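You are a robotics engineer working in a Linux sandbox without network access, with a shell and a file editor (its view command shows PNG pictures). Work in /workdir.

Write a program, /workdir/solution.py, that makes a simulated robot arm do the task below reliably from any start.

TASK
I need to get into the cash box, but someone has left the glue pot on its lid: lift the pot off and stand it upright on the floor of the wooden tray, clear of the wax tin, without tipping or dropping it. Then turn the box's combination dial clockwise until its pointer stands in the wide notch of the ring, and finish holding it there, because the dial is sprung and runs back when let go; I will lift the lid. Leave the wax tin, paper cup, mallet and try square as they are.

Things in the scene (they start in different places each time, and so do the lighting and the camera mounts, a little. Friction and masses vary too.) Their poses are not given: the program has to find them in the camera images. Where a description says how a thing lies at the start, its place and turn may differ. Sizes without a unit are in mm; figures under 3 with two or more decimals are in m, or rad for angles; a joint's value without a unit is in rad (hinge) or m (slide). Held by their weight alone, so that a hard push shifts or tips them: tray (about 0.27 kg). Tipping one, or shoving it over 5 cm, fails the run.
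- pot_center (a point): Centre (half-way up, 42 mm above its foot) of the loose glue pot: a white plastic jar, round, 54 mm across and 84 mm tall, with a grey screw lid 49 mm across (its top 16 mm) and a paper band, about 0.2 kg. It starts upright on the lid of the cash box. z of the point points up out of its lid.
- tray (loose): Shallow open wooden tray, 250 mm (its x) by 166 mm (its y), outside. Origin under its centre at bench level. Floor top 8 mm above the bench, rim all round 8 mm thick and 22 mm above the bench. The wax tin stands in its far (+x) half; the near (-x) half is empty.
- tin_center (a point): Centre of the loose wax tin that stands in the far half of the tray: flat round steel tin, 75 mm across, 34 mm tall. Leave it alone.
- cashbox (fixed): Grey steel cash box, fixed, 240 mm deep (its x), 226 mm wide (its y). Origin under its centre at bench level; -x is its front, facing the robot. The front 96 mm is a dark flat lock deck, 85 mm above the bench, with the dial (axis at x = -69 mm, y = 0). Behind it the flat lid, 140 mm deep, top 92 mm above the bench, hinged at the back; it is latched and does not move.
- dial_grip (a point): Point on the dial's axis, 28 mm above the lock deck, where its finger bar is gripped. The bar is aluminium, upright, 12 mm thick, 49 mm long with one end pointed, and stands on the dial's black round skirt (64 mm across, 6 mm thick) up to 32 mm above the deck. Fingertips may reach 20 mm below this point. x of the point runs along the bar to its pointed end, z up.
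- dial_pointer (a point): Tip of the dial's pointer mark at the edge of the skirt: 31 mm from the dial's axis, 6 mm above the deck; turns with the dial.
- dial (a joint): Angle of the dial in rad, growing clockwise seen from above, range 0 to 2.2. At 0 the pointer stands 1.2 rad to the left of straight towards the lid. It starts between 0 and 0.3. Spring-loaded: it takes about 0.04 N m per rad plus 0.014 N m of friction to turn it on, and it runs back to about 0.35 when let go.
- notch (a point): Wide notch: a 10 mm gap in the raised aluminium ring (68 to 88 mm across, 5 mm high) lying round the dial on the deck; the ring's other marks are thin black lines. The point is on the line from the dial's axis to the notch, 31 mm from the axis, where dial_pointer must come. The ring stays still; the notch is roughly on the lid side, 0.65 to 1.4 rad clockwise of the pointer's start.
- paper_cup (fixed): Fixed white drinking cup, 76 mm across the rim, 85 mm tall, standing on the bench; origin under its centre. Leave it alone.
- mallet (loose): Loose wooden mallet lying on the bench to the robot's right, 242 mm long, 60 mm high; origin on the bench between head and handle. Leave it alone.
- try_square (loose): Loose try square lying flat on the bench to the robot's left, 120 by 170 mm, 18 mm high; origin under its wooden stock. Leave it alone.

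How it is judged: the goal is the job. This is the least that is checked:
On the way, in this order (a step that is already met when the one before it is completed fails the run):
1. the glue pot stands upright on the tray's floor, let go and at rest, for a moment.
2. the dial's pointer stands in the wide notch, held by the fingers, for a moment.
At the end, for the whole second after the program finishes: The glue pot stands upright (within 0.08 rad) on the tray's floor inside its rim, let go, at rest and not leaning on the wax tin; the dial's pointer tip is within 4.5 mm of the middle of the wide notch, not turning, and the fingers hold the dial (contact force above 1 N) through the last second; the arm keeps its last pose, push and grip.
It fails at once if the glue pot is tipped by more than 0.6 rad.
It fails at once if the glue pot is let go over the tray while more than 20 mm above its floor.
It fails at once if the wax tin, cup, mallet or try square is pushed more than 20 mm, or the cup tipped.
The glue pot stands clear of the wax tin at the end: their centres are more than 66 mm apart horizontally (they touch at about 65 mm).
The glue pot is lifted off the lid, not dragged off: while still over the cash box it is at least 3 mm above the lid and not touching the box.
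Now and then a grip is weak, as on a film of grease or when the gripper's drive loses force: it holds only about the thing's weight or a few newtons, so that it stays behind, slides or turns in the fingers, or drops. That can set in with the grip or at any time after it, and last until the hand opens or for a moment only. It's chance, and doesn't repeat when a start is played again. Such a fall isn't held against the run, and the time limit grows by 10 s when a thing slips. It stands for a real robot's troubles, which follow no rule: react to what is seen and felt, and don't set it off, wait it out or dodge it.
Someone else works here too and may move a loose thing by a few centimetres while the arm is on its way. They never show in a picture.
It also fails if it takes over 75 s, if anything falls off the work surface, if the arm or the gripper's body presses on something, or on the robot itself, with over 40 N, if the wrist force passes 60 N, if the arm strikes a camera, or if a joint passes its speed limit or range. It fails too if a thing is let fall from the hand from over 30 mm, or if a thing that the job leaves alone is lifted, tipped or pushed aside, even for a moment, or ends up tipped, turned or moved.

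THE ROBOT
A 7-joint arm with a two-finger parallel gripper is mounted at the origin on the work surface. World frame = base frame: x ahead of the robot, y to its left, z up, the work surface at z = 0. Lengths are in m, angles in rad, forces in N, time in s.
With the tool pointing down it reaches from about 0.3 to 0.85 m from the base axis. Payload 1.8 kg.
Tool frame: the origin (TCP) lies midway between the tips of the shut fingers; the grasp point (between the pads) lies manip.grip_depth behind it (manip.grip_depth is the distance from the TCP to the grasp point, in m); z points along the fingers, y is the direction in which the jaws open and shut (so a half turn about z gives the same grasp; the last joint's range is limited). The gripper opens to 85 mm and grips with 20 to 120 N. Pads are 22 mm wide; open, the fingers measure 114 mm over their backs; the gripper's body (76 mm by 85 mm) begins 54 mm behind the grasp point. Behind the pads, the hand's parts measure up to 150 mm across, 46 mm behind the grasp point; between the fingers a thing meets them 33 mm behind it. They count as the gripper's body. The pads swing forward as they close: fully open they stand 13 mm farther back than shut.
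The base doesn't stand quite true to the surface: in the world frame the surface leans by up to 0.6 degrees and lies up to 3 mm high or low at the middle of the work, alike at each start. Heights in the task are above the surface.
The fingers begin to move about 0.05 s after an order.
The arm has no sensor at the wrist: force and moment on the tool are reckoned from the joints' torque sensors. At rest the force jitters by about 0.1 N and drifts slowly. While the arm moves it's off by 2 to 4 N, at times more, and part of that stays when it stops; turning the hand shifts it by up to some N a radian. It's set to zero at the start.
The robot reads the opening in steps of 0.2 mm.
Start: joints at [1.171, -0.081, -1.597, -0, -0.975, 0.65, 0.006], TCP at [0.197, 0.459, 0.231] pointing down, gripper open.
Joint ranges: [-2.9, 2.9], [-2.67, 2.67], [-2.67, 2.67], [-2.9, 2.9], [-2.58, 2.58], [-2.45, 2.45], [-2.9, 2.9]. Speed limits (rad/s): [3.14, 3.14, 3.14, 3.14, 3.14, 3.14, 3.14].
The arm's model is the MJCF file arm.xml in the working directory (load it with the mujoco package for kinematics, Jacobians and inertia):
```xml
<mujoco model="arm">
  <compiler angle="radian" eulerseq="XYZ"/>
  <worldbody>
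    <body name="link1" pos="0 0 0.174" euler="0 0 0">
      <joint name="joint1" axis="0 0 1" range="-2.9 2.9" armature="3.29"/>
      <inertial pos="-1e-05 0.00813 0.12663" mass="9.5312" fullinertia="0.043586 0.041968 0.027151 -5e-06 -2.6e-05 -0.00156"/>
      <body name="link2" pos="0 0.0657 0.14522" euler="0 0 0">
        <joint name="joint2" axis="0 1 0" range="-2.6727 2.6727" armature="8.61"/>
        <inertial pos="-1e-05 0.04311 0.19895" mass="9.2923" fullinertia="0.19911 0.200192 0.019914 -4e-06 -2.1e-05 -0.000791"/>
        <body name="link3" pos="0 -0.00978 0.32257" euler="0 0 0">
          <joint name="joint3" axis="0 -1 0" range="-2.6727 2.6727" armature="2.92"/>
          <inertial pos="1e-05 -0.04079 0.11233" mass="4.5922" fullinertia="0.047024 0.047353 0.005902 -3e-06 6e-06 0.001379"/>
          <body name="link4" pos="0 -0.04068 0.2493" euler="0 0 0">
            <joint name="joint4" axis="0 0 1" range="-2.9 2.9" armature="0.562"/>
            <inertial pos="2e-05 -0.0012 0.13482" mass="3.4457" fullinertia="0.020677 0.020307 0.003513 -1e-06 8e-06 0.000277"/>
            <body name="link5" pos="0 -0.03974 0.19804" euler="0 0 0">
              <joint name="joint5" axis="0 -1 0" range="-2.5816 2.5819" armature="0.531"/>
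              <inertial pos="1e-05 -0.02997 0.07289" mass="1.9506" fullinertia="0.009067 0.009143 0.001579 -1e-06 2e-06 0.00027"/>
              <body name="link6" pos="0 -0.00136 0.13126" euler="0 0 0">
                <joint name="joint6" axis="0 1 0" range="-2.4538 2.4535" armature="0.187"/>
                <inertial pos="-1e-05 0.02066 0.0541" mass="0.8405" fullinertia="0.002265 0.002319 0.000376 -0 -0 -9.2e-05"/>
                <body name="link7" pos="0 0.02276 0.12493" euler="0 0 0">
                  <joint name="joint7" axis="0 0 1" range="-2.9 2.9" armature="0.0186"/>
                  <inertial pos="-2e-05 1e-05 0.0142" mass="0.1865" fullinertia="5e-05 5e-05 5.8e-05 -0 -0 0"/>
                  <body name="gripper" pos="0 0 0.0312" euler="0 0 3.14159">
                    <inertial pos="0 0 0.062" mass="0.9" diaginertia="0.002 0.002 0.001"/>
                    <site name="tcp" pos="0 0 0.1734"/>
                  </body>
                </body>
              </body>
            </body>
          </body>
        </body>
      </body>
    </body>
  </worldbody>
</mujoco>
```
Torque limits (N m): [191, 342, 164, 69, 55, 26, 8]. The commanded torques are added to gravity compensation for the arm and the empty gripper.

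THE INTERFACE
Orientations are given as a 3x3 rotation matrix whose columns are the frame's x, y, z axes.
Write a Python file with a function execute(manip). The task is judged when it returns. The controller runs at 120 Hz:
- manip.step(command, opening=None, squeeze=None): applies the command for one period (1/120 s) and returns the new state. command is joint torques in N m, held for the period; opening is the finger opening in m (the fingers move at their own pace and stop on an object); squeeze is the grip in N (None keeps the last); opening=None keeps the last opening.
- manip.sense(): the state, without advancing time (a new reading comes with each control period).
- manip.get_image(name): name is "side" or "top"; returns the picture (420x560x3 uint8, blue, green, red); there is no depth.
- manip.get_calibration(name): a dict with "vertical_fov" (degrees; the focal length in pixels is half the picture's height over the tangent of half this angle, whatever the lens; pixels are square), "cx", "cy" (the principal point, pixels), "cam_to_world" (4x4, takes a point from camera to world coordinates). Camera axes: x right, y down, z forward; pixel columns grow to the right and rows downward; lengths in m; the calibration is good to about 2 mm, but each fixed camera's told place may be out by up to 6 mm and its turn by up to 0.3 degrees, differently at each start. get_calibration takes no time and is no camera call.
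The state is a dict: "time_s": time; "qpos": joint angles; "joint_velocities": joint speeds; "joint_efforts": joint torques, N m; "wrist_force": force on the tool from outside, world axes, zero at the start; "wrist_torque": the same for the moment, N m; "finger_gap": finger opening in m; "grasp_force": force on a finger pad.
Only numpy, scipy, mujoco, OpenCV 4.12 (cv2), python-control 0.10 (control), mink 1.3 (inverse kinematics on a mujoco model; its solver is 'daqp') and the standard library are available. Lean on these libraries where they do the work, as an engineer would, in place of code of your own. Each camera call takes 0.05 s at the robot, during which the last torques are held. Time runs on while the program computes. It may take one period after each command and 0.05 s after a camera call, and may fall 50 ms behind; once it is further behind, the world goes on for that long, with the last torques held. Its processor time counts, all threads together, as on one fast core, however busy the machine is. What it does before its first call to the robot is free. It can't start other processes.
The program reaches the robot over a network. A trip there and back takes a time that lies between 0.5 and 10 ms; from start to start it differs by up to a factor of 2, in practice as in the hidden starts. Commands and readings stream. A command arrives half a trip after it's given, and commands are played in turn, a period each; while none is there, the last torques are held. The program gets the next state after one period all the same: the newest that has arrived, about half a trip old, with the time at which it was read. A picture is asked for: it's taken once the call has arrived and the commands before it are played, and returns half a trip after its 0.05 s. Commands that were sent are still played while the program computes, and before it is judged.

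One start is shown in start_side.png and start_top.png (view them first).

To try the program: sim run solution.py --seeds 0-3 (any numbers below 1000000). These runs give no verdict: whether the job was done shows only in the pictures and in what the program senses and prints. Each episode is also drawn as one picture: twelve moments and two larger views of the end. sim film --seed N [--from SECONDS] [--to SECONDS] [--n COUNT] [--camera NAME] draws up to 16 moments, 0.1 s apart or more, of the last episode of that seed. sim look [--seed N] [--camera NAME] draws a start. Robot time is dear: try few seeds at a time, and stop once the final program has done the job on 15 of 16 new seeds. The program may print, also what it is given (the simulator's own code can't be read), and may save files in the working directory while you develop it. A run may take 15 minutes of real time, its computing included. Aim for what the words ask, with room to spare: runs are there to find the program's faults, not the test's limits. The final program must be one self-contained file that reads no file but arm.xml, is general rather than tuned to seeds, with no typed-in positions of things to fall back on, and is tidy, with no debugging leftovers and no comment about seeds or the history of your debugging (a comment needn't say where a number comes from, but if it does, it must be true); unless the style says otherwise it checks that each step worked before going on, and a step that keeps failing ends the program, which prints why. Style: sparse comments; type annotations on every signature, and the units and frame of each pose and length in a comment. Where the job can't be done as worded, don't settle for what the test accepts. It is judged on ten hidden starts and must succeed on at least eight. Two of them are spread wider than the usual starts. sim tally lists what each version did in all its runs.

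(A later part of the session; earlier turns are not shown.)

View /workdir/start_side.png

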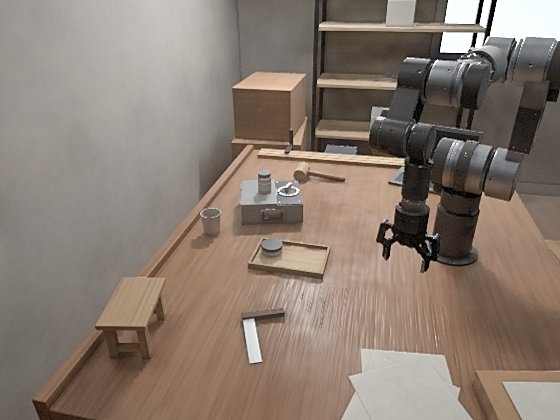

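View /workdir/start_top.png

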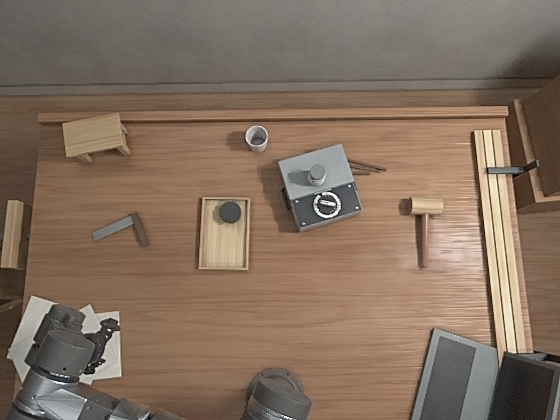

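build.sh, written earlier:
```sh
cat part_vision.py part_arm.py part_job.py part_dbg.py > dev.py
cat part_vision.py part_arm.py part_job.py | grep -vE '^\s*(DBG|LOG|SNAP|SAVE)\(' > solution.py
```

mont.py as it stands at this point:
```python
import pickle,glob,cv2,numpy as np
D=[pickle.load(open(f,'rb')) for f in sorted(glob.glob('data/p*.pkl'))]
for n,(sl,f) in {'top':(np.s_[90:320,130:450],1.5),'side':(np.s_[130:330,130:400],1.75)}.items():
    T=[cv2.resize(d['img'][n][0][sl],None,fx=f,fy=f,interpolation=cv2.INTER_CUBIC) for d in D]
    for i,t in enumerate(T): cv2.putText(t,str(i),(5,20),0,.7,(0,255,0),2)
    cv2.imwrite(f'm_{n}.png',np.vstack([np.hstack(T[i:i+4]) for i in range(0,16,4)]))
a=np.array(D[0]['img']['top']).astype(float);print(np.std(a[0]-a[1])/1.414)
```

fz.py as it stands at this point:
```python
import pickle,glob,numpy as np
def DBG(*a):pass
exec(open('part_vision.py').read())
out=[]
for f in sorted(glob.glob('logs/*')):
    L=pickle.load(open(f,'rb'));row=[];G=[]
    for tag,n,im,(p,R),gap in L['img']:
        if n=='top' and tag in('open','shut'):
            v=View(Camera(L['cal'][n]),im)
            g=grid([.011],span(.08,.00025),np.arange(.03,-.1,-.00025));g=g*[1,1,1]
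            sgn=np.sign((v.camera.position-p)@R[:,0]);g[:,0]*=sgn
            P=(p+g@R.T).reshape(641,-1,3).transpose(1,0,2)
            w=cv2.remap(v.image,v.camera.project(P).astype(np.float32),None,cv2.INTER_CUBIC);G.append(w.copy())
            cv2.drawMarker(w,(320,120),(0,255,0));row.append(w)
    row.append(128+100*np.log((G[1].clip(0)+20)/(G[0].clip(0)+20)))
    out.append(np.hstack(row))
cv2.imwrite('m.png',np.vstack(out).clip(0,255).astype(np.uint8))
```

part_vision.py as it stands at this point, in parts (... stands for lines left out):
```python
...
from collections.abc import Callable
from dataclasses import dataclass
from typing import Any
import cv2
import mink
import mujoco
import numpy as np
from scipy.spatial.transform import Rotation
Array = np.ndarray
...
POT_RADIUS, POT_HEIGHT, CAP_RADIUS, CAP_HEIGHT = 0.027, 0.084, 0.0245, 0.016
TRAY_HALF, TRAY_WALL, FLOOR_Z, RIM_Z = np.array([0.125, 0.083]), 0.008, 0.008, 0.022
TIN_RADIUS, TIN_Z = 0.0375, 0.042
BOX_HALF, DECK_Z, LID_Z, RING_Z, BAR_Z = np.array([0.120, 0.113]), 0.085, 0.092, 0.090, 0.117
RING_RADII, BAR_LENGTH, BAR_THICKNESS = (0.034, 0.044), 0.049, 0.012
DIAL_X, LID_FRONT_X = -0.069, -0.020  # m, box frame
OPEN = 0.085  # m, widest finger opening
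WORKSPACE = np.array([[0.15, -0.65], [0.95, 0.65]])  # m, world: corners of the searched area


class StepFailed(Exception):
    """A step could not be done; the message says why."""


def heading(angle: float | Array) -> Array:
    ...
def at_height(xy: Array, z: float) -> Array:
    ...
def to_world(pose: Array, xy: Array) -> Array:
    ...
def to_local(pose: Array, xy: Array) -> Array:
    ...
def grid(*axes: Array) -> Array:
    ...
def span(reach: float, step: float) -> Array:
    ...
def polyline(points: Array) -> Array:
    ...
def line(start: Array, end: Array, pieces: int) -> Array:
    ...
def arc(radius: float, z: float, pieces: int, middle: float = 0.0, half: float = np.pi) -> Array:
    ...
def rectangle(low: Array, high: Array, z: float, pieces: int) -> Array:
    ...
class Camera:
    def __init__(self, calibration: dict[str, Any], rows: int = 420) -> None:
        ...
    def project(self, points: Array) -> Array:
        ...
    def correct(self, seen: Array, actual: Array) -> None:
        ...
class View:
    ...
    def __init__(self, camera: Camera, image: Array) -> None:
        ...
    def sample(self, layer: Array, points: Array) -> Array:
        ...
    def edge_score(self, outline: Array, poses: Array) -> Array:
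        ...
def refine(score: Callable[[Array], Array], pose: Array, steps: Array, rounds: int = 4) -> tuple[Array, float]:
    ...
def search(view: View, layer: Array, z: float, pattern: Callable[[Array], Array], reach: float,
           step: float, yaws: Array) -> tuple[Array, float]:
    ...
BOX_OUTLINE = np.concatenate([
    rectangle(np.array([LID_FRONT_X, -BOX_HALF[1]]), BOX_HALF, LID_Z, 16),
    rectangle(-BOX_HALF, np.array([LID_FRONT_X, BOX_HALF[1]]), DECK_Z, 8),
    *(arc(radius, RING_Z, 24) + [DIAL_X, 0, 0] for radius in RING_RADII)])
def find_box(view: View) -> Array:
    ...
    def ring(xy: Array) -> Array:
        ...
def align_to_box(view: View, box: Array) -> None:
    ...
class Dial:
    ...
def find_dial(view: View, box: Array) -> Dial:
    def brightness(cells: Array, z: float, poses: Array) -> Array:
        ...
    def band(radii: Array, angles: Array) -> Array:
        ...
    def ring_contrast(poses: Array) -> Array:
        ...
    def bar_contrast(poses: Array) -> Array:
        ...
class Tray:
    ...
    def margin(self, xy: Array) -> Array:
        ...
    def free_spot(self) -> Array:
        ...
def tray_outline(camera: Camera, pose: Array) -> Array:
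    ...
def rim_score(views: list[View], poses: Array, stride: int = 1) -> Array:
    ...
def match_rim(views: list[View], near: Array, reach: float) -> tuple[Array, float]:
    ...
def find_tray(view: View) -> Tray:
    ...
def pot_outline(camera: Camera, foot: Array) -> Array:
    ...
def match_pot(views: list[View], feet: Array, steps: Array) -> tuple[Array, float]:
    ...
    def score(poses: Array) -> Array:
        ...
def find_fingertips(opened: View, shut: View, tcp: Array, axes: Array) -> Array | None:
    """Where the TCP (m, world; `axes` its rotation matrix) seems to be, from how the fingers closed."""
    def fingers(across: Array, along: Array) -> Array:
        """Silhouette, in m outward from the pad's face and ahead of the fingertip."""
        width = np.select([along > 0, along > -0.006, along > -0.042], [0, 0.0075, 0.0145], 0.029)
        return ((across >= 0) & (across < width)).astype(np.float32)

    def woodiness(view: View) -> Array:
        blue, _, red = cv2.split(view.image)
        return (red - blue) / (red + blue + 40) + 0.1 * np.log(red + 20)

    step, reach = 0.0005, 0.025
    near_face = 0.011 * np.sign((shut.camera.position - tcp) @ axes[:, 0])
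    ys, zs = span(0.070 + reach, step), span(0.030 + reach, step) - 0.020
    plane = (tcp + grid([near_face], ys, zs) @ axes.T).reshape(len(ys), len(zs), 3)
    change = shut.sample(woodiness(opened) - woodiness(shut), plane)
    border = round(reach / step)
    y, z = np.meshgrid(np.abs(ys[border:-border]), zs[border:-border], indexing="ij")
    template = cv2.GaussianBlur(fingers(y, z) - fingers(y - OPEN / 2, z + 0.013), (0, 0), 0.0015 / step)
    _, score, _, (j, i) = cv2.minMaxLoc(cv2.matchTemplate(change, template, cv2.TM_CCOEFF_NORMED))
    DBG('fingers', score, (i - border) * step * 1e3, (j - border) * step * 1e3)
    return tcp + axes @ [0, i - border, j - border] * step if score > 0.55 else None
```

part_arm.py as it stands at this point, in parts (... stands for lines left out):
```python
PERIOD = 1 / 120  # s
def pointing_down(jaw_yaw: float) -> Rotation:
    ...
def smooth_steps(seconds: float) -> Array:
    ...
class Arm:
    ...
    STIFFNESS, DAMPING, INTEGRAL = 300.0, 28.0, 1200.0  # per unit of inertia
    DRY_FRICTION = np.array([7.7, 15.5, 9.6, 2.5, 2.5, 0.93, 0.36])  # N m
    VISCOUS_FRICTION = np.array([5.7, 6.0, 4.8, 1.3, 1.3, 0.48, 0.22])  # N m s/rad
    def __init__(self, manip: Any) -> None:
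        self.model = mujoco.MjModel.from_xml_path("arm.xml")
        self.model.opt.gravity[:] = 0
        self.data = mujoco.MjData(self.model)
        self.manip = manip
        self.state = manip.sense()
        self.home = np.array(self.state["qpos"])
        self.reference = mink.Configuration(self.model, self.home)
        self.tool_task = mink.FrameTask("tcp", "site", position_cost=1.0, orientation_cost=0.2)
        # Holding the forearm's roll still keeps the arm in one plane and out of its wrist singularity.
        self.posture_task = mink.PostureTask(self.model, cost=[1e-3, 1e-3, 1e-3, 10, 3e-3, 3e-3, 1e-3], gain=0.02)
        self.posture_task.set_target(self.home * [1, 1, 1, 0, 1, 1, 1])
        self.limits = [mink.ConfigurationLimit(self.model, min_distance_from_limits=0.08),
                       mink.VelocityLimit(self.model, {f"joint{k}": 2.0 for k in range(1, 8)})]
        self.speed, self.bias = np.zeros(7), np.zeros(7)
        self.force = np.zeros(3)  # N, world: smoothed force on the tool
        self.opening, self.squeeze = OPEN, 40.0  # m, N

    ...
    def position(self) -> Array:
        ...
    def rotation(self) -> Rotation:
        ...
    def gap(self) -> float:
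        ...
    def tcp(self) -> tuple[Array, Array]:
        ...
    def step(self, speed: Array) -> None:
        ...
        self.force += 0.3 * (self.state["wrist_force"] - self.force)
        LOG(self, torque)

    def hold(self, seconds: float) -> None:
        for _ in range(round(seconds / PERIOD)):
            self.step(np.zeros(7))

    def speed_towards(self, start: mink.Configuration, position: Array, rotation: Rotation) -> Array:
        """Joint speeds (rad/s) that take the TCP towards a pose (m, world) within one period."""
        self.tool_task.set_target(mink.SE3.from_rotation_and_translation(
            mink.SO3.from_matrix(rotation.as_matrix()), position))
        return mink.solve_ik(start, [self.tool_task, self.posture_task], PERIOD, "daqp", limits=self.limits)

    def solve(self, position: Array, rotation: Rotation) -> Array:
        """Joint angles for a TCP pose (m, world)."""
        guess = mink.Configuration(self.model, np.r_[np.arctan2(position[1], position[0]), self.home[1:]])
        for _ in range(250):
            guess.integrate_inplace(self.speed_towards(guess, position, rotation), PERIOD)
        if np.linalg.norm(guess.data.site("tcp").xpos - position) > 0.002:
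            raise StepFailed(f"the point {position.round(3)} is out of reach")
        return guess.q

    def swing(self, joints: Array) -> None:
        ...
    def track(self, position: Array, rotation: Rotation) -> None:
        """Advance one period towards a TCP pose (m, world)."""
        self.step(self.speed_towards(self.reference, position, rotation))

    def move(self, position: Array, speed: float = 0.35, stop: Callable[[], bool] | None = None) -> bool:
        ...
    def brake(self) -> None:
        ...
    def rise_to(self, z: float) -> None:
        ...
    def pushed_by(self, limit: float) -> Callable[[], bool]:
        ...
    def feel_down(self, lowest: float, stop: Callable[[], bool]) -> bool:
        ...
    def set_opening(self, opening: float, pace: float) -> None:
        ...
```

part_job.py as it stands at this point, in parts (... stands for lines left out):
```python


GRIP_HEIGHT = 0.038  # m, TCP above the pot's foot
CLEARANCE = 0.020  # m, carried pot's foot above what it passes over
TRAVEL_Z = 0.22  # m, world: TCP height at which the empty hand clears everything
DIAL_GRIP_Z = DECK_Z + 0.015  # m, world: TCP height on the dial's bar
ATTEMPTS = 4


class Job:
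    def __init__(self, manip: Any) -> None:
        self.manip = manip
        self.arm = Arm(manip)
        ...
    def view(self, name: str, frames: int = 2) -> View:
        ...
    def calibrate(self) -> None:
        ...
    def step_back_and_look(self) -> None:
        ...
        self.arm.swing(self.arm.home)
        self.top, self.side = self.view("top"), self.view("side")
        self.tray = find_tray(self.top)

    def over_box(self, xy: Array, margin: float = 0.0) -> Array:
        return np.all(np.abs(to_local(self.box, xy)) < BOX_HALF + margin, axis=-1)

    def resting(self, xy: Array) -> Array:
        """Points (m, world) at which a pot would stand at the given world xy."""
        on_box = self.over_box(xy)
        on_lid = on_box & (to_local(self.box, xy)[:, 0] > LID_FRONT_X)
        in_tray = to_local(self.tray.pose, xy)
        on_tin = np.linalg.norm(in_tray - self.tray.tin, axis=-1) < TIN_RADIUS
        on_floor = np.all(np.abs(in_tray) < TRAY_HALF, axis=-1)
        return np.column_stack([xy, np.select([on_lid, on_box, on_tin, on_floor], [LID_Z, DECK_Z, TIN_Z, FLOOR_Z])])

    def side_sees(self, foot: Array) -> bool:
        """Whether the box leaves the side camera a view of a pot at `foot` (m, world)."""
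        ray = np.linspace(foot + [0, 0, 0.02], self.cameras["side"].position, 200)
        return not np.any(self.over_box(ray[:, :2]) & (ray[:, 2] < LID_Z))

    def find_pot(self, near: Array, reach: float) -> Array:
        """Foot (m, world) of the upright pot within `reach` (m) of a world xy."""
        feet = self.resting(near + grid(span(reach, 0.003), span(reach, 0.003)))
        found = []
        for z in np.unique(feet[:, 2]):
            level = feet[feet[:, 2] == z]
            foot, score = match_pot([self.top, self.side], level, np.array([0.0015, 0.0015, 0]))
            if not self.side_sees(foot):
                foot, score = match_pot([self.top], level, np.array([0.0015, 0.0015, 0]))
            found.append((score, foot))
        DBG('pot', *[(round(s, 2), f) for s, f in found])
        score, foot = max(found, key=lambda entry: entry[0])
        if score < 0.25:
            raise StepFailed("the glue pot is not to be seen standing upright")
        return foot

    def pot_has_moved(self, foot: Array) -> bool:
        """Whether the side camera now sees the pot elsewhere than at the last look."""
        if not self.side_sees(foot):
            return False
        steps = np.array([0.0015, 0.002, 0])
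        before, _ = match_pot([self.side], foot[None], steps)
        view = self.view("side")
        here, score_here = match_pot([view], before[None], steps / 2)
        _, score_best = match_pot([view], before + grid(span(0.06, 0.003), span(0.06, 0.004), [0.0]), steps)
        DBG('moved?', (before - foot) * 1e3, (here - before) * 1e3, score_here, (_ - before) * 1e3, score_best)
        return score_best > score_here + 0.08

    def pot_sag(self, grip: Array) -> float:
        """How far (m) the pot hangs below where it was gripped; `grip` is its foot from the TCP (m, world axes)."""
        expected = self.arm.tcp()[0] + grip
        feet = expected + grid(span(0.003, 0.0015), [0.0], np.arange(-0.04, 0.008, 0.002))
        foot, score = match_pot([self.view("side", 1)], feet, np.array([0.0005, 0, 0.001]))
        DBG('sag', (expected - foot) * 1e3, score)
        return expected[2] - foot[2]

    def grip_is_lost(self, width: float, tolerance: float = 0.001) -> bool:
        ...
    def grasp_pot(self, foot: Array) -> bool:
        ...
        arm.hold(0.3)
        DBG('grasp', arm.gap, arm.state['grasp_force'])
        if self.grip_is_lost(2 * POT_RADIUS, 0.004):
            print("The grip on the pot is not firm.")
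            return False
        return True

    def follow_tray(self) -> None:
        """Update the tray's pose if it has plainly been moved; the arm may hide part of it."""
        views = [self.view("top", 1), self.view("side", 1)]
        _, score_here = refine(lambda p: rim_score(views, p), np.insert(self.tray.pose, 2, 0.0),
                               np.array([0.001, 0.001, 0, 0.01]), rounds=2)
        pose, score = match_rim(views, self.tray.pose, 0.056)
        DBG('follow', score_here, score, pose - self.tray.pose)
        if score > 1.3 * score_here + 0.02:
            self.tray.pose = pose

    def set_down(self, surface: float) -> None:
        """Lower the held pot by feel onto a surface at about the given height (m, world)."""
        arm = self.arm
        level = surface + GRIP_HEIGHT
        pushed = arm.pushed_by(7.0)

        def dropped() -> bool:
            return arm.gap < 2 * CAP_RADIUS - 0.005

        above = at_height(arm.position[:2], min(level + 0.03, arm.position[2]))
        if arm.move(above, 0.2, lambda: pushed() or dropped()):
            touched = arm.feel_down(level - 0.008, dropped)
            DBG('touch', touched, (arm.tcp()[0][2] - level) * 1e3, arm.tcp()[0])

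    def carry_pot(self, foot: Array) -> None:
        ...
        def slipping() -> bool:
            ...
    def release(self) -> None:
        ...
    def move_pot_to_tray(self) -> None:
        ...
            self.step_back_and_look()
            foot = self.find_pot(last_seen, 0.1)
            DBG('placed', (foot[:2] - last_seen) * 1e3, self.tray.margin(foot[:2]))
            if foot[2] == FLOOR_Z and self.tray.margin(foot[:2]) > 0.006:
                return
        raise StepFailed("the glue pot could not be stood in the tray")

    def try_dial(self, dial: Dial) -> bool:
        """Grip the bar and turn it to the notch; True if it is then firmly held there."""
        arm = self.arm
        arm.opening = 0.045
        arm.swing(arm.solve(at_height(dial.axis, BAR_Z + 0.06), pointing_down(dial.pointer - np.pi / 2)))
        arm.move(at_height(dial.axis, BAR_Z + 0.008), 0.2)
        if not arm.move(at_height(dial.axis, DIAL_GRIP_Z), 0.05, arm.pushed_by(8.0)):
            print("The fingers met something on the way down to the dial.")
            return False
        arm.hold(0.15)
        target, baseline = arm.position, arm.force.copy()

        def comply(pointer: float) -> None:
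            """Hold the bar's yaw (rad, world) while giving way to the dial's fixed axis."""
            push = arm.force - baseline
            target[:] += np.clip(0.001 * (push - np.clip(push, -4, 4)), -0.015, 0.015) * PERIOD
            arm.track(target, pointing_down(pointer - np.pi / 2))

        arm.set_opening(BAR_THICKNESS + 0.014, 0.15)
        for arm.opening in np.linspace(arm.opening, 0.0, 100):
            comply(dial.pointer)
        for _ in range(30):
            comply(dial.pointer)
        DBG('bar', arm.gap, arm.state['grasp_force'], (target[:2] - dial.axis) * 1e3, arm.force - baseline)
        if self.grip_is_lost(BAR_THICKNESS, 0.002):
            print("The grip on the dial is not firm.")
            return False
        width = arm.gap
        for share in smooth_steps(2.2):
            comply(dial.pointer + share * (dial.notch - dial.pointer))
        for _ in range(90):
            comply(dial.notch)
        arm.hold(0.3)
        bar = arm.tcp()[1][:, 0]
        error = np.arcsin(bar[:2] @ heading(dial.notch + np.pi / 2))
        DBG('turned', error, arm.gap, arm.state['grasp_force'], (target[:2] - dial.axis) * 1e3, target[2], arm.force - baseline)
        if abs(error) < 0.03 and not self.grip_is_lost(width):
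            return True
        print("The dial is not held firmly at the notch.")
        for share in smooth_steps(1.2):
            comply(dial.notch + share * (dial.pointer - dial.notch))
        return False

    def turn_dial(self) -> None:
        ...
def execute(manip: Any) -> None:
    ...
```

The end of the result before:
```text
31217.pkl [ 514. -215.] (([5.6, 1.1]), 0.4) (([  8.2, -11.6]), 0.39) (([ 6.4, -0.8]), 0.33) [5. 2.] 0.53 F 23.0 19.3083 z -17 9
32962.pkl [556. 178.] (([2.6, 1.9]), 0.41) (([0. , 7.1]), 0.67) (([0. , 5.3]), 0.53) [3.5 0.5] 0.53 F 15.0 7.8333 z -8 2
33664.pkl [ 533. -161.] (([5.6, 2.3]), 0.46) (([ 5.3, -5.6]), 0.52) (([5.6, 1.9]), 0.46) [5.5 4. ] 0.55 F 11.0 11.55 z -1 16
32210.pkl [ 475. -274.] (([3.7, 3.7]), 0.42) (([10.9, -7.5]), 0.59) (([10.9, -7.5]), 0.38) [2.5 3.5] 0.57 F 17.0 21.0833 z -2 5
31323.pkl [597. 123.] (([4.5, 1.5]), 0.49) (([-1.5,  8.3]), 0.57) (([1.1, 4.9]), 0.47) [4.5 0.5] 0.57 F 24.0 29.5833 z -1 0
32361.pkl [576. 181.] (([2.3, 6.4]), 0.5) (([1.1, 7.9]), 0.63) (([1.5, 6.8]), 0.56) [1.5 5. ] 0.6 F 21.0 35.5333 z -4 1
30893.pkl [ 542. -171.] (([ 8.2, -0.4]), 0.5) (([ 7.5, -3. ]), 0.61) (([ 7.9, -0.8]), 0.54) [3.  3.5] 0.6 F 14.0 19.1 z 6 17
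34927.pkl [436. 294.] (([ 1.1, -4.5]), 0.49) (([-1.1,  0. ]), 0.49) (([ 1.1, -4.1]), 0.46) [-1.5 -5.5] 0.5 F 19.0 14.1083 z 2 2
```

```bash
cd /workdir; cat > an2.py <<'E'
import dev
from dev import *
import glob
dev.DBG=lambda *a:None
np.set_printoptions(precision=2)
D=[pickle.load(open(f,'rb')) for f in sorted(glob.glob('data/p*.pkl'))]
st=np.array([.0015,.0015,0]);S=[]
for d in D:
    top,side=(View(Camera(d['cal'][n]),np.mean(d['img'][n][:2],0)) for n in('top','side'))
    box=find_box(top);align_to_box(side,box)
    feet=at_height(to_world(box,grid(np.arange(-.02,.12,.003),span(.113,.003))),LID_Z)
    S.append((top,side,box,match_pot([top,side],feet,st)[0]))
# mean edge score of near-side arcs as a function of (radius, height)
for vi,name in((0,'top'),(1,'side')):
  for far in(0,1):
    rs=np.arange(.019,.032,.001);zs=np.arange(-.008,.095,.004) if not far else np.arange(.06,.1,.004)
    M=np.zeros((len(zs),len(rs)))
    for s in S:
        v=s[vi];p=s[3];dx,dy,_=v.camera.position-p;fa=np.arctan2(dy,dx)+far*np.pi
        for j,r in enumerate(rs): M[:,j]+=v.edge_score(arc(r,0,12,fa,1.4),at_height(p+grid([0.],[0.],zs),0))/16
    print(name,far,'\n   ',(rs*1e3).round().astype(int))
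    for z,m in zip(zs,M): print('%3d'%round(z*1e3),' '.join('%2d'%max(0,x*100) for x in m))
# box edges
for vi in(0,1):
  for nm,a,b,n in(('back',[.12,-.1,LID_Z],[.12,.1,LID_Z],[1,0,0]),('lidfront',[-.02,.05,LID_Z],[-.02,.11,LID_Z],[1,0,0]),('front',[-.12,-.1,DECK_Z],[-.12,.1,DECK_Z],[1,0,0]),('lidL',[-.01,.113,LID_Z],[.11,.113,LID_Z],[0,1,0]),('lidR',[-.01,-.113,LID_Z],[.11,-.113,LID_Z],[0,1,0]),('deckL',[-.11,.113,DECK_Z],[-.03,.113,DECK_Z],[0,1,0]),('deckR',[-.11,-.113,DECK_Z],[-.03,-.113,DECK_Z],[0,1,0])):
    o=span(.008,.001)
    m=[np.mean([s[vi].edge_score(line(np.array(a),np.array(b),16)+x*np.array(n),np.insert(s[2],2,0)[None]) for s in S]) for x in o]
    print(vi,nm.ljust(8),' '.join('%2d'%max(0,x*100) for x in m))
E
python an2.py
```

```text
top 0 
    [19 20 21 22 23 24 25 26 27 28 29 30 31]
 -8 20 26 32 39 44 48 51 50 46 39 30 23 22
 -4 16 22 28 35 41 47 51 52 50 45 36 27 21
  0 14 18 24 31 38 45 50 53 53 49 43 32 22
  4 12 14 20 25 34 42 49 52 54 53 48 39 26
  8 12 13 16 21 28 38 46 51 54 54 51 44 33
 12 14 12 14 17 23 32 42 49 53 55 54 48 40
 16 16 14 13 14 18 26 36 46 51 53 54 51 44
 20 18 16 13 13 15 20 30 41 48 52 54 53 48
 24 20 18 15 13 13 15 25 35 44 50 52 53 50
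 28 25 21 17 14 12 13 20 29 39 46 50 52 50
 32 31 24 20 16 13 12 15 23 33 41 47 50 50
 36 37 31 23 18 14 13 13 19 28 36 43 47 48
 40 43 37 29 20 16 13 13 16 23 31 39 44 46
 44 48 43 36 26 18 13 13 15 19 26 34 40 44
 48 52 48 41 34 23 16 11 15 18 22 29 36 40
 52 53 53 48 39 30 20 12 14 17 21 26 31 36
 56 52 54 53 45 35 26 17 14 16 19 23 28 32
 60 50 54 54 51 41 32 22 16 16 18 21 24 28
 64 46 52 54 53 48 37 28 19 19 17 20 21 24
 68 41 49 53 55 51 44 32 24 20 19 19 20 22
 72 36 44 52 54 54 48 39 27 22 22 21 19 19
 76 34 40 48 52 53 51 43 34 24 23 22 22 19
 80 31 37 43 49 52 51 47 38 28 24 24 24 21
 84 27 33 39 45 49 50 48 43 34 27 25 25 23
 88 22 30 36 41 45 47 47 45 39 31 27 24 23
 92 18 25 33 38 40 44 46 44 42 36 30 25 23
top 1 
    [19 20 21 22 23 24 25 26 27 28 29 30 31]
 60  5  7  7  8  9 12 17 21 24 25 26 26 25
 64  6  7  8 10 12 16 21 24 26 27 27 26 23
 68  7  8 10 13 16 20 24 26 28 27 27 24 19
 72  7  9 12 16 20 24 27 28 29 28 25 21 16
 76  8 11 16 20 23 27 29 30 29 26 22 17 13
 80 10 15 19 23 26 29 30 29 27 23 18 13  9
 84 14 19 22 26 29 30 30 28 24 19 13 10  8
 88 18 22 26 29 31 31 29 25 20 15 10  8  7
 92 22 25 29 31 32 29 26 20 16 11  8  8  7
 96 25 29 31 32 31 27 22 16 12  9  8  8  7
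100 28 31 32 31 28 23 17 13 10  9  8  7  7
side 0 
    [19 20 21 22 23 24 25 26 27 28 29 30 31]
 -8 41 41 41 40 39 38 37 35 33 30 28 25 23
 -4 34 37 39 40 40 39 38 37 35 34 32 30 27
  0 17 20 23 25 26 28 29 30 30 29 28 27 26
  4  8  8  7  8 10 12 14 15 16 15 15 15 15
  8 19 16 12  9  6  4  4  3  2  2  3  4  4
 12 27 25 22 19 15 12 10  8  6  3  1  0  0
 16 17 19 19 20 19 18 17 16 14 12  9  6  3
 20  1  2  3  5  6  8  9 10 10 10 10  9  7
 24  0  0  0  0  0  0  0  0  0  0  0  0  0
 28  0  0  0  0  0  0  0  0  0  0  0  0  0
 32  0  0  0  0  0  0  0  0  0  0  0  0  0
 36 15 10  6  2  0  0  0  0  0  0  0  0  0
 40 11 13 14 13 12  9  7  5  2  0  0  0  0
 44 12 10 10  9  8  7  5  5  5  5  4  2  1
 48 15 17 19 20 21 18 14 11  6  3  0  0  0
 52  8  4  3  2  3  6  9 10 10 10  8  5  2
 56 19 18 17 15 11  6  2  0  0  0  0  0  0
 60 28 25 22 18 15 15 13 11  9  7  4  0  0
 64 70 68 65 59 49 39 33 25 17 12  9  5  1
 68 73 75 75 75 72 69 64 57 50 42 33 24 19
 72 26 32 41 48 54 57 58 57 54 51 47 43 39
 76 45 33 21 13  9 10 11 14 18 21 26 29 30
 80 66 63 58 52 45 37 29 21 15 11 10  8  4
 84 64 65 66 65 63 59 55 49 44 38 32 27 22
 88 12 18 26 32 37 41 42 43 42 41 39 37 35
 92  0  0  0  0  0  0  0  0  5  9 13 17 20
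side 1 
    [19 20 21 22 23 24 25 26 27 28 29 30 31]
 60  8  7  8  9  9 10 12 14 15 17 17 18 17
 64 32 32 32 31 31 30 29 28 28 28 26 24 23
 68 28 30 32 33 34 34 33 31 29 26 23 20 17
 72  4  5  7  9 12 14 16 16 16 15 15 14 14
 76  0  0  0  0  1  5  9 13 17 20 23 25 27
 80 20 23 25 28 30 32 33 35 36 37 37 36 35
 84 46 46 46 45 45 43 42 40 37 35 32 29 26
 88 39 38 37 35 32 30 27 24 20 16 14 13 13
 92 23 21 20 17 16 15 15 16 17 17 17 16 16
 96 17 17 17 17 17 17 17 17 17 17 17 17 16
100 18 18 18 18 18 17 16 16 16 15 14 14 14
0 back     18 27 38 49 57 62 65 65 64 61 55 49 43 39 36 35 33
0 lidfront  1  9 18 27 39 55 65 72 75 75 73 69 62 50 33 15  7
0 front    39 46 52 56 57 54 47 47 52 53 58 61 61 56 50 45 37
0 lidL      5 14 29 45 57 66 72 74 75 73 68 61 51 37 26 19 18
0 lidR     19 21 23 30 42 51 59 64 67 66 62 55 44 35 34 34 34
0 deckL    32 35 35 35 36 38 41 44 44 40 33 27 22 17 13 11  9
0 deckR     8 11 13 18 25 32 37 42 46 48 45 45 47 52 64 71 74
1 back     25 29 34 38 42 45 47 47 46 44 41 37 33 28 24 20 18
1 lidfront 28 31 41 45 52 63 67 72 73 69 60 57 44 37 30 24 19
1 front    31 35 38 40 42 45 49 52 51 53 57 59 59 56 52 46 39
1 lidL     37 45 52 59 64 69 72 75 77 78 79 80 80 80 79 77 75
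1 lidR     33 34 35 37 38 39 41 42 41 41 40 40 39 38 37 35 34
1 deckL    58 60 61 61 59 57 59 60 60 59 58 59 60 61 62 61 60
1 deckR    30 33 37 40 43 47 49 52 53 55 55 56 56 55 54 53 52
```

```bash
cd /workdir; python - <<'E'
def rep(s,a,b):
    assert a in s,a
    return s.replace(a,b)
s=open('part_vision.py').read()
s=rep(s,'''    y, z = np.meshgrid(np.abs(ys[border:-border]), zs[border:-border], indexing="ij")
''','''    y, z = np.meshgrid(np.abs(ys[border:-border]), zs[border:-border] + TIP_SETBACK, indexing="ij")
''')
s=rep(s,'WORKSPACE =','TIP_SETBACK = 0.0035  # m, by which the shut fingers\' outline ends short of the TCP in the picture\nWORKSPACE =')
open('part_vision.py','w').write(s)

s=open('part_arm.py').read()
s=rep(s,'''        self.posture_task = mink.PostureTask(self.model, cost=[1e-3, 1e-3, 1e-3, 10, 3e-3, 3e-3, 1e-3], gain=0.02)
''','''        self.posture_task = mink.PostureTask(self.model, cost=[1e-3, 1e-3, 1e-3, 10, 3e-3, 3e-3, 1e-3])
''')
s=rep(s,'''    def speed_towards(self, start: mink.Configuration, position: Array, rotation: Rotation) -> Array:
        """Joint speeds (rad/s) that take the TCP towards a pose (m, world) within one period."""
''','''    def relax(self, seconds: float) -> None:
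        """Let the position errors and stored torques fade, so that the arm stops leaning on what it holds."""
        fade = np.array([0.1, 0.1, 0.1, 0.1, 0.1, 0.1, 0.0])
        for _ in range(round(seconds / PERIOD)):
            self.reference.update(self.reference.q + fade * (self.state["qpos"] - self.reference.q))
            self.bias *= 1 - fade
            self.hold(PERIOD)

    def speed_towards(self, start: mink.Configuration, position: Array, rotation: Rotation, posture: float) -> Array:
        """Joint speeds (rad/s) towards a TCP pose (m, world); `posture` is the pull to the home posture."""
        self.posture_task.gain = posture
''')
s=rep(s,"self.speed_towards(guess, position, rotation)","self.speed_towards(guess, position, rotation, 0.05)")
s=rep(s,"self.speed_towards(self.reference, position, rotation)","self.speed_towards(self.reference, position, rotation, 0.0)")
open('part_arm.py','w').write(s)

s=open('part_job.py').read()
a=s.index('    def resting(');b=s.index('    def side_sees')
s=s[:a]+'''    def from_dial(self, xy: Array) -> Array:
        """Distance (m) of world points from the dial's axis."""
        return np.linalg.norm(to_local(self.box, xy) - [DIAL_X, 0.0], axis=-1)

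    def standing_places(self, xy: Array) -> Array:
        """Those of the world points xy (m) at which a pot can stand, with the height of its foot."""
        on_box = self.over_box(xy)
        on_lid = on_box & (to_local(self.box, xy)[:, 0] > LID_FRONT_X)
        in_tray = to_local(self.tray.pose, xy)
        from_tin = np.linalg.norm(in_tray - self.tray.tin, axis=-1)
        on_tin, on_floor = from_tin < TIN_RADIUS - 0.01, np.all(np.abs(in_tray) < TRAY_HALF, axis=-1)
        z = np.select([on_lid, on_box, on_tin, on_floor], [LID_Z, DECK_Z, TIN_Z, FLOOR_Z])
        blocked = ((self.from_dial(xy) < 0.045) | (self.over_box(xy, 0.02) & ~on_box)
                   | ((from_tin < TIN_RADIUS + 0.02) & ~on_tin))
        return np.column_stack([xy, z])[~blocked]

'''+s[b:]
a=s.index('    def find_pot(');b=s.index('    def pot_has_moved')
s=s[:a]+'''    def find_pot(self, near: Array) -> Array:
        """Foot (m, world) of the upright pot within about 0.1 m of a world xy."""
        feet = self.standing_places(near + grid(span(0.105, 0.003), span(0.105, 0.003)))
        steps = np.array([0.0015, 0.0015, 0])
        found = []
        for z in np.unique(feet[:, 2]):
            level = feet[feet[:, 2] == z]
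            foot, score = match_pot([self.top, self.side], level, steps)
            if z < DECK_Z:  # away from the box, the side camera is less sure of distance and may be blocked
                seen, score_above = match_pot([self.top], level, steps)
                if not self.side_sees(seen) or np.linalg.norm(seen - foot) < 0.02:
                    foot, score = seen, score_above
            found.append((score - 0.5 * np.linalg.norm(foot[:2] - near), foot))
        DBG('pot', *[(round(float(s), 2), f) for s, f in found])
        score, foot = max(found, key=lambda entry: entry[0])
        if score < 0.22:
            raise StepFailed("the glue pot is not to be seen standing upright")
        return foot

'''+s[b:]
a=s.index('    def pot_sag(');b=s.index('    def follow_tray')
s=s[:a]+'''    def pot_depth(self) -> float:
        """How far (m) below the TCP the side camera sees the foot of the pot in the hand."""
        tcp = self.arm.tcp()[0]
        feet = tcp + grid(span(0.006, 0.002), [0.0], -GRIP_HEIGHT + np.arange(-0.034, 0.010, 0.002))
        foot, score = match_pot([self.view("side", 1)], feet, np.array([0.001, 0, 0.001]))
        DBG('depth', (tcp - foot) * 1e3, score)
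        return tcp[2] - foot[2]

    def grip_is_firm(self, width: float, tolerance: float) -> bool:
        """Whether the fingers press as ordered on a thing of the given width (m)."""
        return abs(self.arm.gap - width) < tolerance and self.arm.state["grasp_force"] > 0.5 * SQUEEZE

    def reach_pot(self, foot: Array) -> bool:
        """Bring the open fingers down around the pot; False if it is no longer at `foot` (m, world)."""
        arm = self.arm
        # Jaws square to the side camera keep the pot in its sight; off the lid they must fit beside the box.
        sight = foot - self.cameras["side"].position
        jaws = np.arctan2(sight[1], sight[0]) + np.pi / 2 if foot[2] >= LID_Z else self.box[2]
        midway = foot[:2] + self.tray.pose[:2]
        if np.arctan2(midway[1], midway[0]) < jaws:  # the same grasp, with more room in the last joint
            jaws -= np.pi
        arm.opening, arm.squeeze = OPEN, SQUEEZE
        arm.swing(arm.solve(at_height(foot[:2], TRAVEL_Z), pointing_down(jaws)))
        for height in (POT_HEIGHT + 0.005, GRIP_HEIGHT):
            if not arm.move(foot + [0, 0, height], 0.12, arm.pushed_by(10.0)) or self.pot_has_moved(foot):
                print("The pot is no longer where it was seen.")
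                return False
        return True

    def grip_pot(self) -> bool:
        arm = self.arm
        for _ in range(3):
            arm.set_opening(2 * POT_RADIUS + 0.012, 0.15)
            arm.hold(0.1)
            arm.set_opening(2 * POT_RADIUS - 0.006, 0.05)
            arm.opening = 0.0
            arm.hold(0.2)
            DBG('grasp', arm.gap, arm.state['grasp_force'])
            if self.grip_is_firm(2 * POT_RADIUS, 0.004):
                return True
            print("The grip on the pot is not firm.")
            if arm.gap < CAP_RADIUS:
                break
            self.release()
        return False

'''+s[b:]
a=s.index('    def set_down(');b=s.index('    def try_dial')
s=s[:a]+'''    def pot_is_gone(self) -> bool:
        return self.arm.gap < 2 * CAP_RADIUS - 0.006

    def set_down(self, surface: float) -> None:
        """Lower the held pot by feel onto a surface at about the given height (m, world)."""
        arm = self.arm
        level = surface + GRIP_HEIGHT
        by_cap = arm.gap < POT_RADIUS + CAP_RADIUS - 0.001
        sag = 0.05 if by_cap else 0.032  # m, the most that the pot can have slid down in the fingers
        pushed = arm.pushed_by(8.0)
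        above = at_height(arm.position[:2], min(level + sag, arm.position[2]))
        arm.move(above, 0.2, lambda: pushed() or self.pot_is_gone())
        if not pushed():
            arm.feel_down(level - 0.008, self.pot_is_gone)
            DBG('touch', (arm.tcp()[0][2] - level) * 1e3, arm.tcp()[0])

    def lift_pot(self, foot: Array) -> bool:
        """Lift the gripped pot clear; False if it did not come along firmly."""
        arm = self.arm
        width, in_sight = arm.gap, self.side_sees(foot)
        depth = self.pot_depth() if in_sight else 0.0
        if not arm.move(arm.position + [0, 0, CLEARANCE], 0.1, lambda: not self.grip_is_firm(width, 0.002)):
            return False
        return (not in_sight or self.pot_depth() - depth < 0.004) and self.grip_is_firm(width, 0.002)

    def carry_pot(self, foot: Array) -> None:
        """Take the lifted pot to the tray and lower it, or put it back if the grip fails early enough."""
        arm = self.arm
        width = arm.gap
        path = np.linspace(foot[:2], self.tray.free_spot(), 100)
        passes_dial = self.from_dial(path).min() < BAR_LENGTH / 2 + POT_RADIUS + 0.012
        cruise = (BAR_Z if passes_dial else LID_Z) + CLEARANCE + GRIP_HEIGHT

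        def can_put_back() -> bool:
            here = arm.position[:2]
            return self.over_box(here, -0.04) and to_local(self.box, here)[0] > LID_FRONT_X + 0.035

        def must_stop() -> bool:
            if self.grip_is_firm(width, 0.002):
                return False
            arm.squeeze = 2 * SQUEEZE
            return self.pot_is_gone() or can_put_back()

        arm.rise_to(cruise)
        if not arm.move(at_height(path[-1], cruise), 0.35, must_stop):
            print("The grip on the pot gave way on the way to the tray.")
            if not self.pot_is_gone():
                self.set_down(LID_Z)
            return
        if self.follow_tray():
            print("The tray has been moved.")
            arm.move(at_height(self.tray.free_spot(), cruise))
        self.set_down(FLOOR_Z)

    def release(self) -> None:
        if not self.pot_is_gone():
            self.arm.set_opening(min(self.arm.gap + 0.008, OPEN), 0.04)
        self.arm.set_opening(OPEN, 0.15)
        self.arm.hold(0.15)

    def move_pot_to_tray(self) -> None:
        foot = self.find_pot(to_world(self.box, np.array([(LID_FRONT_X + BOX_HALF[0]) / 2, 0.0])))
        for _ in range(ATTEMPTS):
            if self.reach_pot(foot) and self.grip_pot():
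                if self.lift_pot(foot):
                    self.carry_pot(foot)
                else:
                    print("The pot slipped as it was lifted.")
                    self.set_down(foot[2])
            left_at = self.arm.position[:2]
            self.release()
            self.step_back_and_look()
            foot = self.find_pot(left_at)
            DBG('placed', (foot[:2] - left_at) * 1e3, self.tray.margin(foot[:2]))
            if foot[2] == FLOOR_Z and self.tray.margin(foot[:2]) > 0.01:
                return
        raise StepFailed("the glue pot could not be stood in the tray")

'''+s[b:]
s=rep(s,'''    def follow_tray(self) -> None:
        """Update the tray's pose if it has plainly been moved; the arm may hide part of it."""''','''    def follow_tray(self) -> bool:
        """Whether the tray, part of which the arm hides, has plainly been moved; if so, update its pose."""''')
s=rep(s,'''        if score > 1.3 * score_here + 0.02:
            self.tray.pose = pose
''','''        moved = score > 1.1 * score_here and np.linalg.norm(pose[:2] - self.tray.pose[:2]) > 0.015
        if moved:
            self.tray.pose = pose
        return moved
''')
s=rep(s,"if self.grip_is_lost(BAR_THICKNESS, 0.002):","if not self.grip_is_firm(BAR_THICKNESS, 0.002):")
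s=rep(s,"not self.grip_is_lost(width)","self.grip_is_firm(width, 0.0008)")
s=rep(s,"        arm.opening = 0.045\n","        arm.opening, arm.squeeze = 0.045, SQUEEZE\n")
s=rep(s,'''        for _ in range(90):
            comply(dial.notch)
        arm.hold(0.3)
''','''        for _ in range(50):
            comply(dial.notch)
        arm.relax(0.4)
''')
s=rep(s,"ATTEMPTS = 4","SQUEEZE = 40.0  # N\nATTEMPTS = 5")
s=rep(s,'''        for share in smooth_steps(1.2):
            comply(dial.notch +''','''        target[:] = arm.position
        for share in smooth_steps(1.6):
            comply(dial.notch +''')
open('part_job.py','w').write(s)
E
sh build.sh
cat > an3.py <<'E'
import dev
from dev import *
import glob
dev.DBG=lambda *a:None
np.set_printoptions(precision=1)
for f in sorted(glob.glob('logs/*')):
    L=pickle.load(open(f,'rb'));r=L['rows'];I=L['img']
    def V(i):
        c=Camera(L['cal'][i[1]]);c.matrix=[j for j in I if j[1]==i[1]][-1][5];return View(c,i[2])
    k=[k for k,i in enumerate(I) if i[1]=='top' and .045<i[4]<.06][-1]
    views=[V(I[k]),V(I[k+1])];tr=find_tray(V(I[0]));o=[]
    for a in np.arange(8)*np.pi/4:
      for m in(.025,.045):
        pose0=tr.pose+np.r_[m*heading(a),0]
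        _,sh=refine(lambda p: rim_score(views, p), np.insert(pose0, 2, 0.0),np.array([0.001, 0.001, 0, 0.01]), rounds=2)
        p,s=match_rim(views,pose0,.056);o.append((s/sh,np.linalg.norm((p-tr.pose)[:2])*1e3))
    o=np.array(o);print(f[-9:],'min ratio',o[:,0].min().round(2),'max err',o[:,1].max().round())
E
python an3.py; mv logs/* old/; sim run dev.py --seeds 8-13 | grep -vE "traysearch|box 0|drawn|tray 0|align"
```

```text
31217.pkl min ratio 1.5 max err 1.0
32962.pkl min ratio 1.34 max err 10.0
33664.pkl min ratio 1.32 max err 1.0
32210.pkl min ratio 1.47 max err 1.0
31323.pkl min ratio 1.38 max err 9.0
32361.pkl min ratio 1.18 max err 6.0
30893.pkl min ratio 1.4 max err 2.0
34927.pkl min ratio 1.4 max err 11.0
seed 8: ran (24.64 s, 0.34 s of it while the program computed)
  peaks (forces smoothed over 0.04 s; joint_speed as a share of its limit): {'wrist_N': 19.9, 'joint_speed': 0.65}
  printed:
    [3.57] fingers 0.9199 3.0 1.0
    [3.57] pot (0.33, array([ 0.7118, -0.0006,  0.    ])) (0.18, array([ 0.5082, -0.0168,  0.085 ])) (0.54, array([ 0.5779, -0.0614,  0.092 ]))
    [5.62] moved? [0.375 1.5   0.   ] [-0.1875  0.25    0.    ] 0.711 [0. 0. 0.] 0.7109
    [6.54] moved? [0.375 1.5   0.   ] [-0.1875  0.25    0.    ] 0.7067 [0. 0. 0.] 0.7064
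    [7.36] grasp 0.0523 44.329
    [7.42] depth [-3.75  0.   40.  ] 0.6353
    [7.87] depth [-3.5  0.  39.5] 0.6707
    [9.56] follow 0.5238 0.525 [0.0005 0.0008 0.0075]
    [12.03] touch -1.719 [0.5419 0.2062 0.0443]
    [15.41] pot (0.08, array([0.4789, 0.3021, 0.    ])) (0.47, array([0.5426, 0.2073, 0.008 ])) (0.26, array([0.6364, 0.1926, 0.042 ]))
    [15.41] placed [0.75  1.125] 0.042
    [15.41] dial 0.5835 0.7038 notch -0.1 ptr 1.165 turn 1.265 [-1.125 -1.125]
    [20.32] bar 0.011 39.9902 [-0.  0.] [-2.3633  0.5722  5.5673]
    [23.34] turned 0.0019 0.011 39.4026 [-1.0826  0.7099] 0.0996 [-4.9798  5.2982 -2.9422]
    The pot stands in the tray and the dial is held at the notch.
    logs/1799218641_34411.pkl
seed 9: ran (24.12 s, 0.35 s of it while the program computed)
  peaks (forces smoothed over 0.04 s; joint_speed as a share of its limit): {'wrist_N': 18.0, 'joint_speed': 0.63}
  printed:
    [2.86] fingers 0.9085 1.5 7.0
    [2.86] pot (-0.01, array([0.6412, 0.0963, 0.    ])) (0.11, array([0.4413, 0.0791, 0.085 ])) (0.47, array([0.5444, 0.2152, 0.092 ]))
    [5.35] moved? [-0.375  3.5    0.   ] [0.  1.5 0. ] 0.4793 [0.  1.5 0. ] 0.4793
    [6.27] moved? [-0.375  3.5    0.   ] [0.375 1.25  0.   ] 0.5014 [0.  1.5 0. ] 0.5004
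    [7.08] grasp 0.0525 42.2081
    [7.15] depth [-1.    0.   38.75] 0.3785
    [7.60] depth [-0.75  0.   38.25] 0.4289
    [9.79] follow 0.4143 0.4264 [0.0095 0.0018 0.0075]
    [11.99] touch 3.1718 [ 0.5695 -0.1485  0.0492]
    [15.74] pot (0.17, array([ 0.4925, -0.0793,  0.    ])) (0.43, array([ 0.5701, -0.1468,  0.008 ])) (0.4, array([ 0.6687, -0.1303,  0.042 ]))
    [15.74] placed [0.75 2.25] 0.0458
    [15.74] dial 0.6553 0.7086 notch -0.19 ptr 0.97 turn 1.16 [-0.5  1.5]
    [19.80] bar 0.011 40.0364 [-0. -0.] [-0.8175  0.344   5.1315]
    [22.82] turned 0.002 0.011 39.2162 [-0.     -1.5789] 0.1009 [-0.5316 -3.983  -4.1861]
    The pot stands in the tray and the dial is held at the notch.
    logs/1799218640_32254.pkl
seed 10: ran (25.39 s, 0.36 s of it while the program computed)
  peaks (forces smoothed over 0.04 s; joint_speed as a share of its limit): {'wrist_N': 21.64, 'joint_speed': 0.64}
  printed:
    [3.62] fingers 0.8578 1.5 0.0
    [3.62] pot (0.02, array([ 0.7693, -0.2111,  0.    ])) (0.14, array([ 0.5656, -0.0499,  0.085 ])) (0.44, array([ 0.6804, -0.0956,  0.092 ]))
    [6.22] moved? [-0.75 -1.5   0.  ] [ 0.  -0.5  0. ] 0.5568 [ 0.  -0.5  0. ] 0.5568
    [7.15] moved? [-0.75 -1.5   0.  ] [ 0.375 -0.5    0.   ] 0.5205 [ 0.375 -0.5    0.   ] 0.5205
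    [7.97] grasp 0.0525 42.4644
    [8.03] depth [-4.75  0.   40.5 ] 0.4726
    [8.48] depth [-3.5   0.   40.75] 0.5441
    [10.47] follow 0.4406 0.4406 [0.001 0.    0.   ]
    [12.83] touch -0.0215 [0.5032 0.1814 0.046 ]
    [16.13] pot (0.1, array([0.5736, 0.0907, 0.    ])) (0.45, array([0.5069, 0.1841, 0.008 ])) (0.21, array([0.6018, 0.1729, 0.042 ]))
    [16.13] placed [3.75  2.625] 0.046
    [16.13] dial 0.6131 0.6548 notch 0.08 ptr 0.9325 turn 0.8525 [-0.375 -0.125]
    [21.07] bar 0.011 40.042 [ 0. -0.] [ 1.5521 -1.3542  3.6144]
    [24.09] turned 0.0017 0.011 40.1724 [ 0.0857 -0.    ] 0.1 [ 3.0328 -2.1418  3.7514]
    The pot stands in the tray and the dial is held at the notch.
    logs/1799218641_34900.pkl
seed 11: ran (26.27 s, 0.37 s of it while the program computed)
  peaks (forces smoothed over 0.04 s; joint_speed as a share of its limit): {'wrist_N': 19.86, 'joint_speed': 0.63}
  printed:
    [3.98] fingers 0.9014 1.5 -11.0
    [3.98] pot (0.05, array([ 0.6108, -0.3455,  0.    ])) (0.08, array([ 0.4507, -0.1463,  0.085 ])) (0.44, array([ 0.4916, -0.2851,  0.092 ]))
    [5.92] moved? [-1.125  3.     0.   ] [-0.75  1.    0.  ] 0.5585 [-0.75  1.    0.  ] 0.5585
    [6.84] moved? [-1.125  3.     0.   ] [-0.1875 -1.25    0.    ] 0.5277 [-0.375 -1.     0.   ] 0.5267
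    [7.66] grasp 0.0523 43.66
    [7.73] depth [-3.5   0.   40.75] 0.5504
    [8.18] depth [-2.25  0.   38.25] 0.5076
    [10.81] follow 0.4478 0.463 [0.0032 0.008  0.01  ]
    [13.22] touch -0.7874 [0.382  0.1487 0.0452]
    [16.67] pot (0.08, array([0.3254, 0.0571, 0.    ])) (0.56, array([0.3835, 0.1516, 0.008 ])) (0.39, array([0.4821, 0.1355, 0.042 ]))
    [16.67] placed [1.5 3. ] 0.0448
    [16.67] dial 0.6463 0.6183 notch 0.09 ptr 1.15 turn 1.06 [ 0.375 -0.125]
    [21.95] bar 0.011 38.8881 [-0.3948  2.7627] [-4.7268  4.1081 -5.413 ]
    [24.97] turned 0.0013 0.011 39.4328 [-2.195  3.788] 0.1008 [-3.8857  4.1548 -3.9385]
    The pot stands in the tray and the dial is held at the notch.
    logs/1799218642_31915.pkl
seed 12: ran (24.33 s, 0.28 s of it while the program computed)
  peaks (forces smoothed over 0.04 s; joint_speed as a share of its limit): {'wrist_N': 18.7, 'joint_speed': 0.63}
  printed:
    [2.69] fingers 0.9186 -1.0 -0.5
    [2.69] pot (0.13, array([0.6092, 0.1557, 0.    ])) (0.13, array([0.4082, 0.1216, 0.085 ])) (0.51, array([0.5012, 0.191 , 0.092 ]))
    [5.17] moved? [0. 0. 0.] [0. 0. 0.] 0.4867 [0. 0. 0.] 0.4867
    [6.09] moved? [0. 0. 0.] [-0.375 -1.     0.   ] 0.4205 [3. 3. 0.] 0.4276
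    [6.91] grasp 0.0525 42.3759
    [6.97] depth [-3.   0.  38.5] 0.3504
    [7.42] depth [-1.5  0.  38. ] 0.4359
    [9.93] follow 0.4765 0.4765 [0.0015 0.003  0.01  ]
    [12.10] touch 3.5366 [ 0.4633 -0.2317  0.0495]
    [16.15] pot (0.15, array([ 0.4372, -0.3323,  0.    ])) (0.46, array([ 0.465 , -0.2307,  0.008 ])) (0.36, array([ 0.5606, -0.258 ,  0.042 ]))
    [16.15] placed [1.875 1.5  ] 0.0466
    [16.15] dial 0.6962 0.6794 notch -0.12 ptr 0.9 turn 1.02 [0.5 0. ]
    [20.02] bar 0.011 40.0531 [-0. -0.] [-0.0508 -0.6051  5.1674]
    [23.03] turned 0.0019 0.011 39.1773 [ 0.3671 -2.244 ] 0.1011 [ 4.3817 -4.1107 -3.63  ]
    The pot stands in the tray and the dial is held at the notch.
    logs/1799218665_33174.pkl
seed 13: ran (23.82 s, 0.28 s of it while the program computed)
  peaks (forces smoothed over 0.04 s; joint_speed as a share of its limit): {'wrist_N': 23.44, 'joint_speed': 0.56}
  printed:
    [2.77] fingers 0.9039 -1.5 9.5
    [2.77] pot (0.05, array([0.7419, 0.1613, 0.    ])) (0.02, array([0.5593, 0.3035, 0.085 ])) (0.48, array([0.6395, 0.2423, 0.092 ]))
    [5.33] moved? [0.375 0.    0.   ] [0. 0. 0.] 0.4314 [0. 0. 0.] 0.4314
    [6.26] moved? [0.375 0.    0.   ] [1.3125 0.5    0.    ] 0.4257 [1.125 0.5   0.   ] 0.4252
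    [7.08] grasp 0.0525 42.4086
    [7.14] depth [ 0.   0.  38.5] 0.4071
    [7.58] depth [ 5.  0. 37.] 0.4049
    [9.72] follow 0.4205 0.4201 [0.0007 0.     0.0175]
    [11.90] touch 3.2006 [ 0.5609 -0.101   0.0492]
    [15.55] pot (0.16, array([ 0.5795, -0.2095,  0.    ])) (0.46, array([ 0.5574, -0.1023,  0.008 ])) (0.33, array([ 0.656 , -0.1135,  0.042 ]))
    [15.55] placed [-3.375 -0.75 ] 0.0409
    [15.55] dial 0.6023 0.7325 notch -0.17 ptr 0.95 turn 1.12 [-0.5   1.25]
    [19.51] bar 0.011 39.8043 [0. 0.] [ 0.5289 -1.0149  3.3529]
    [22.52] turned -0.0007 0.011 38.8929 [0.     3.4823] 0.1019 [ 3.3322  1.748  -5.2138]
    The pot stands in the tray and the dial is held at the notch.
    logs/1799218667_34647.pkl
6 run
```

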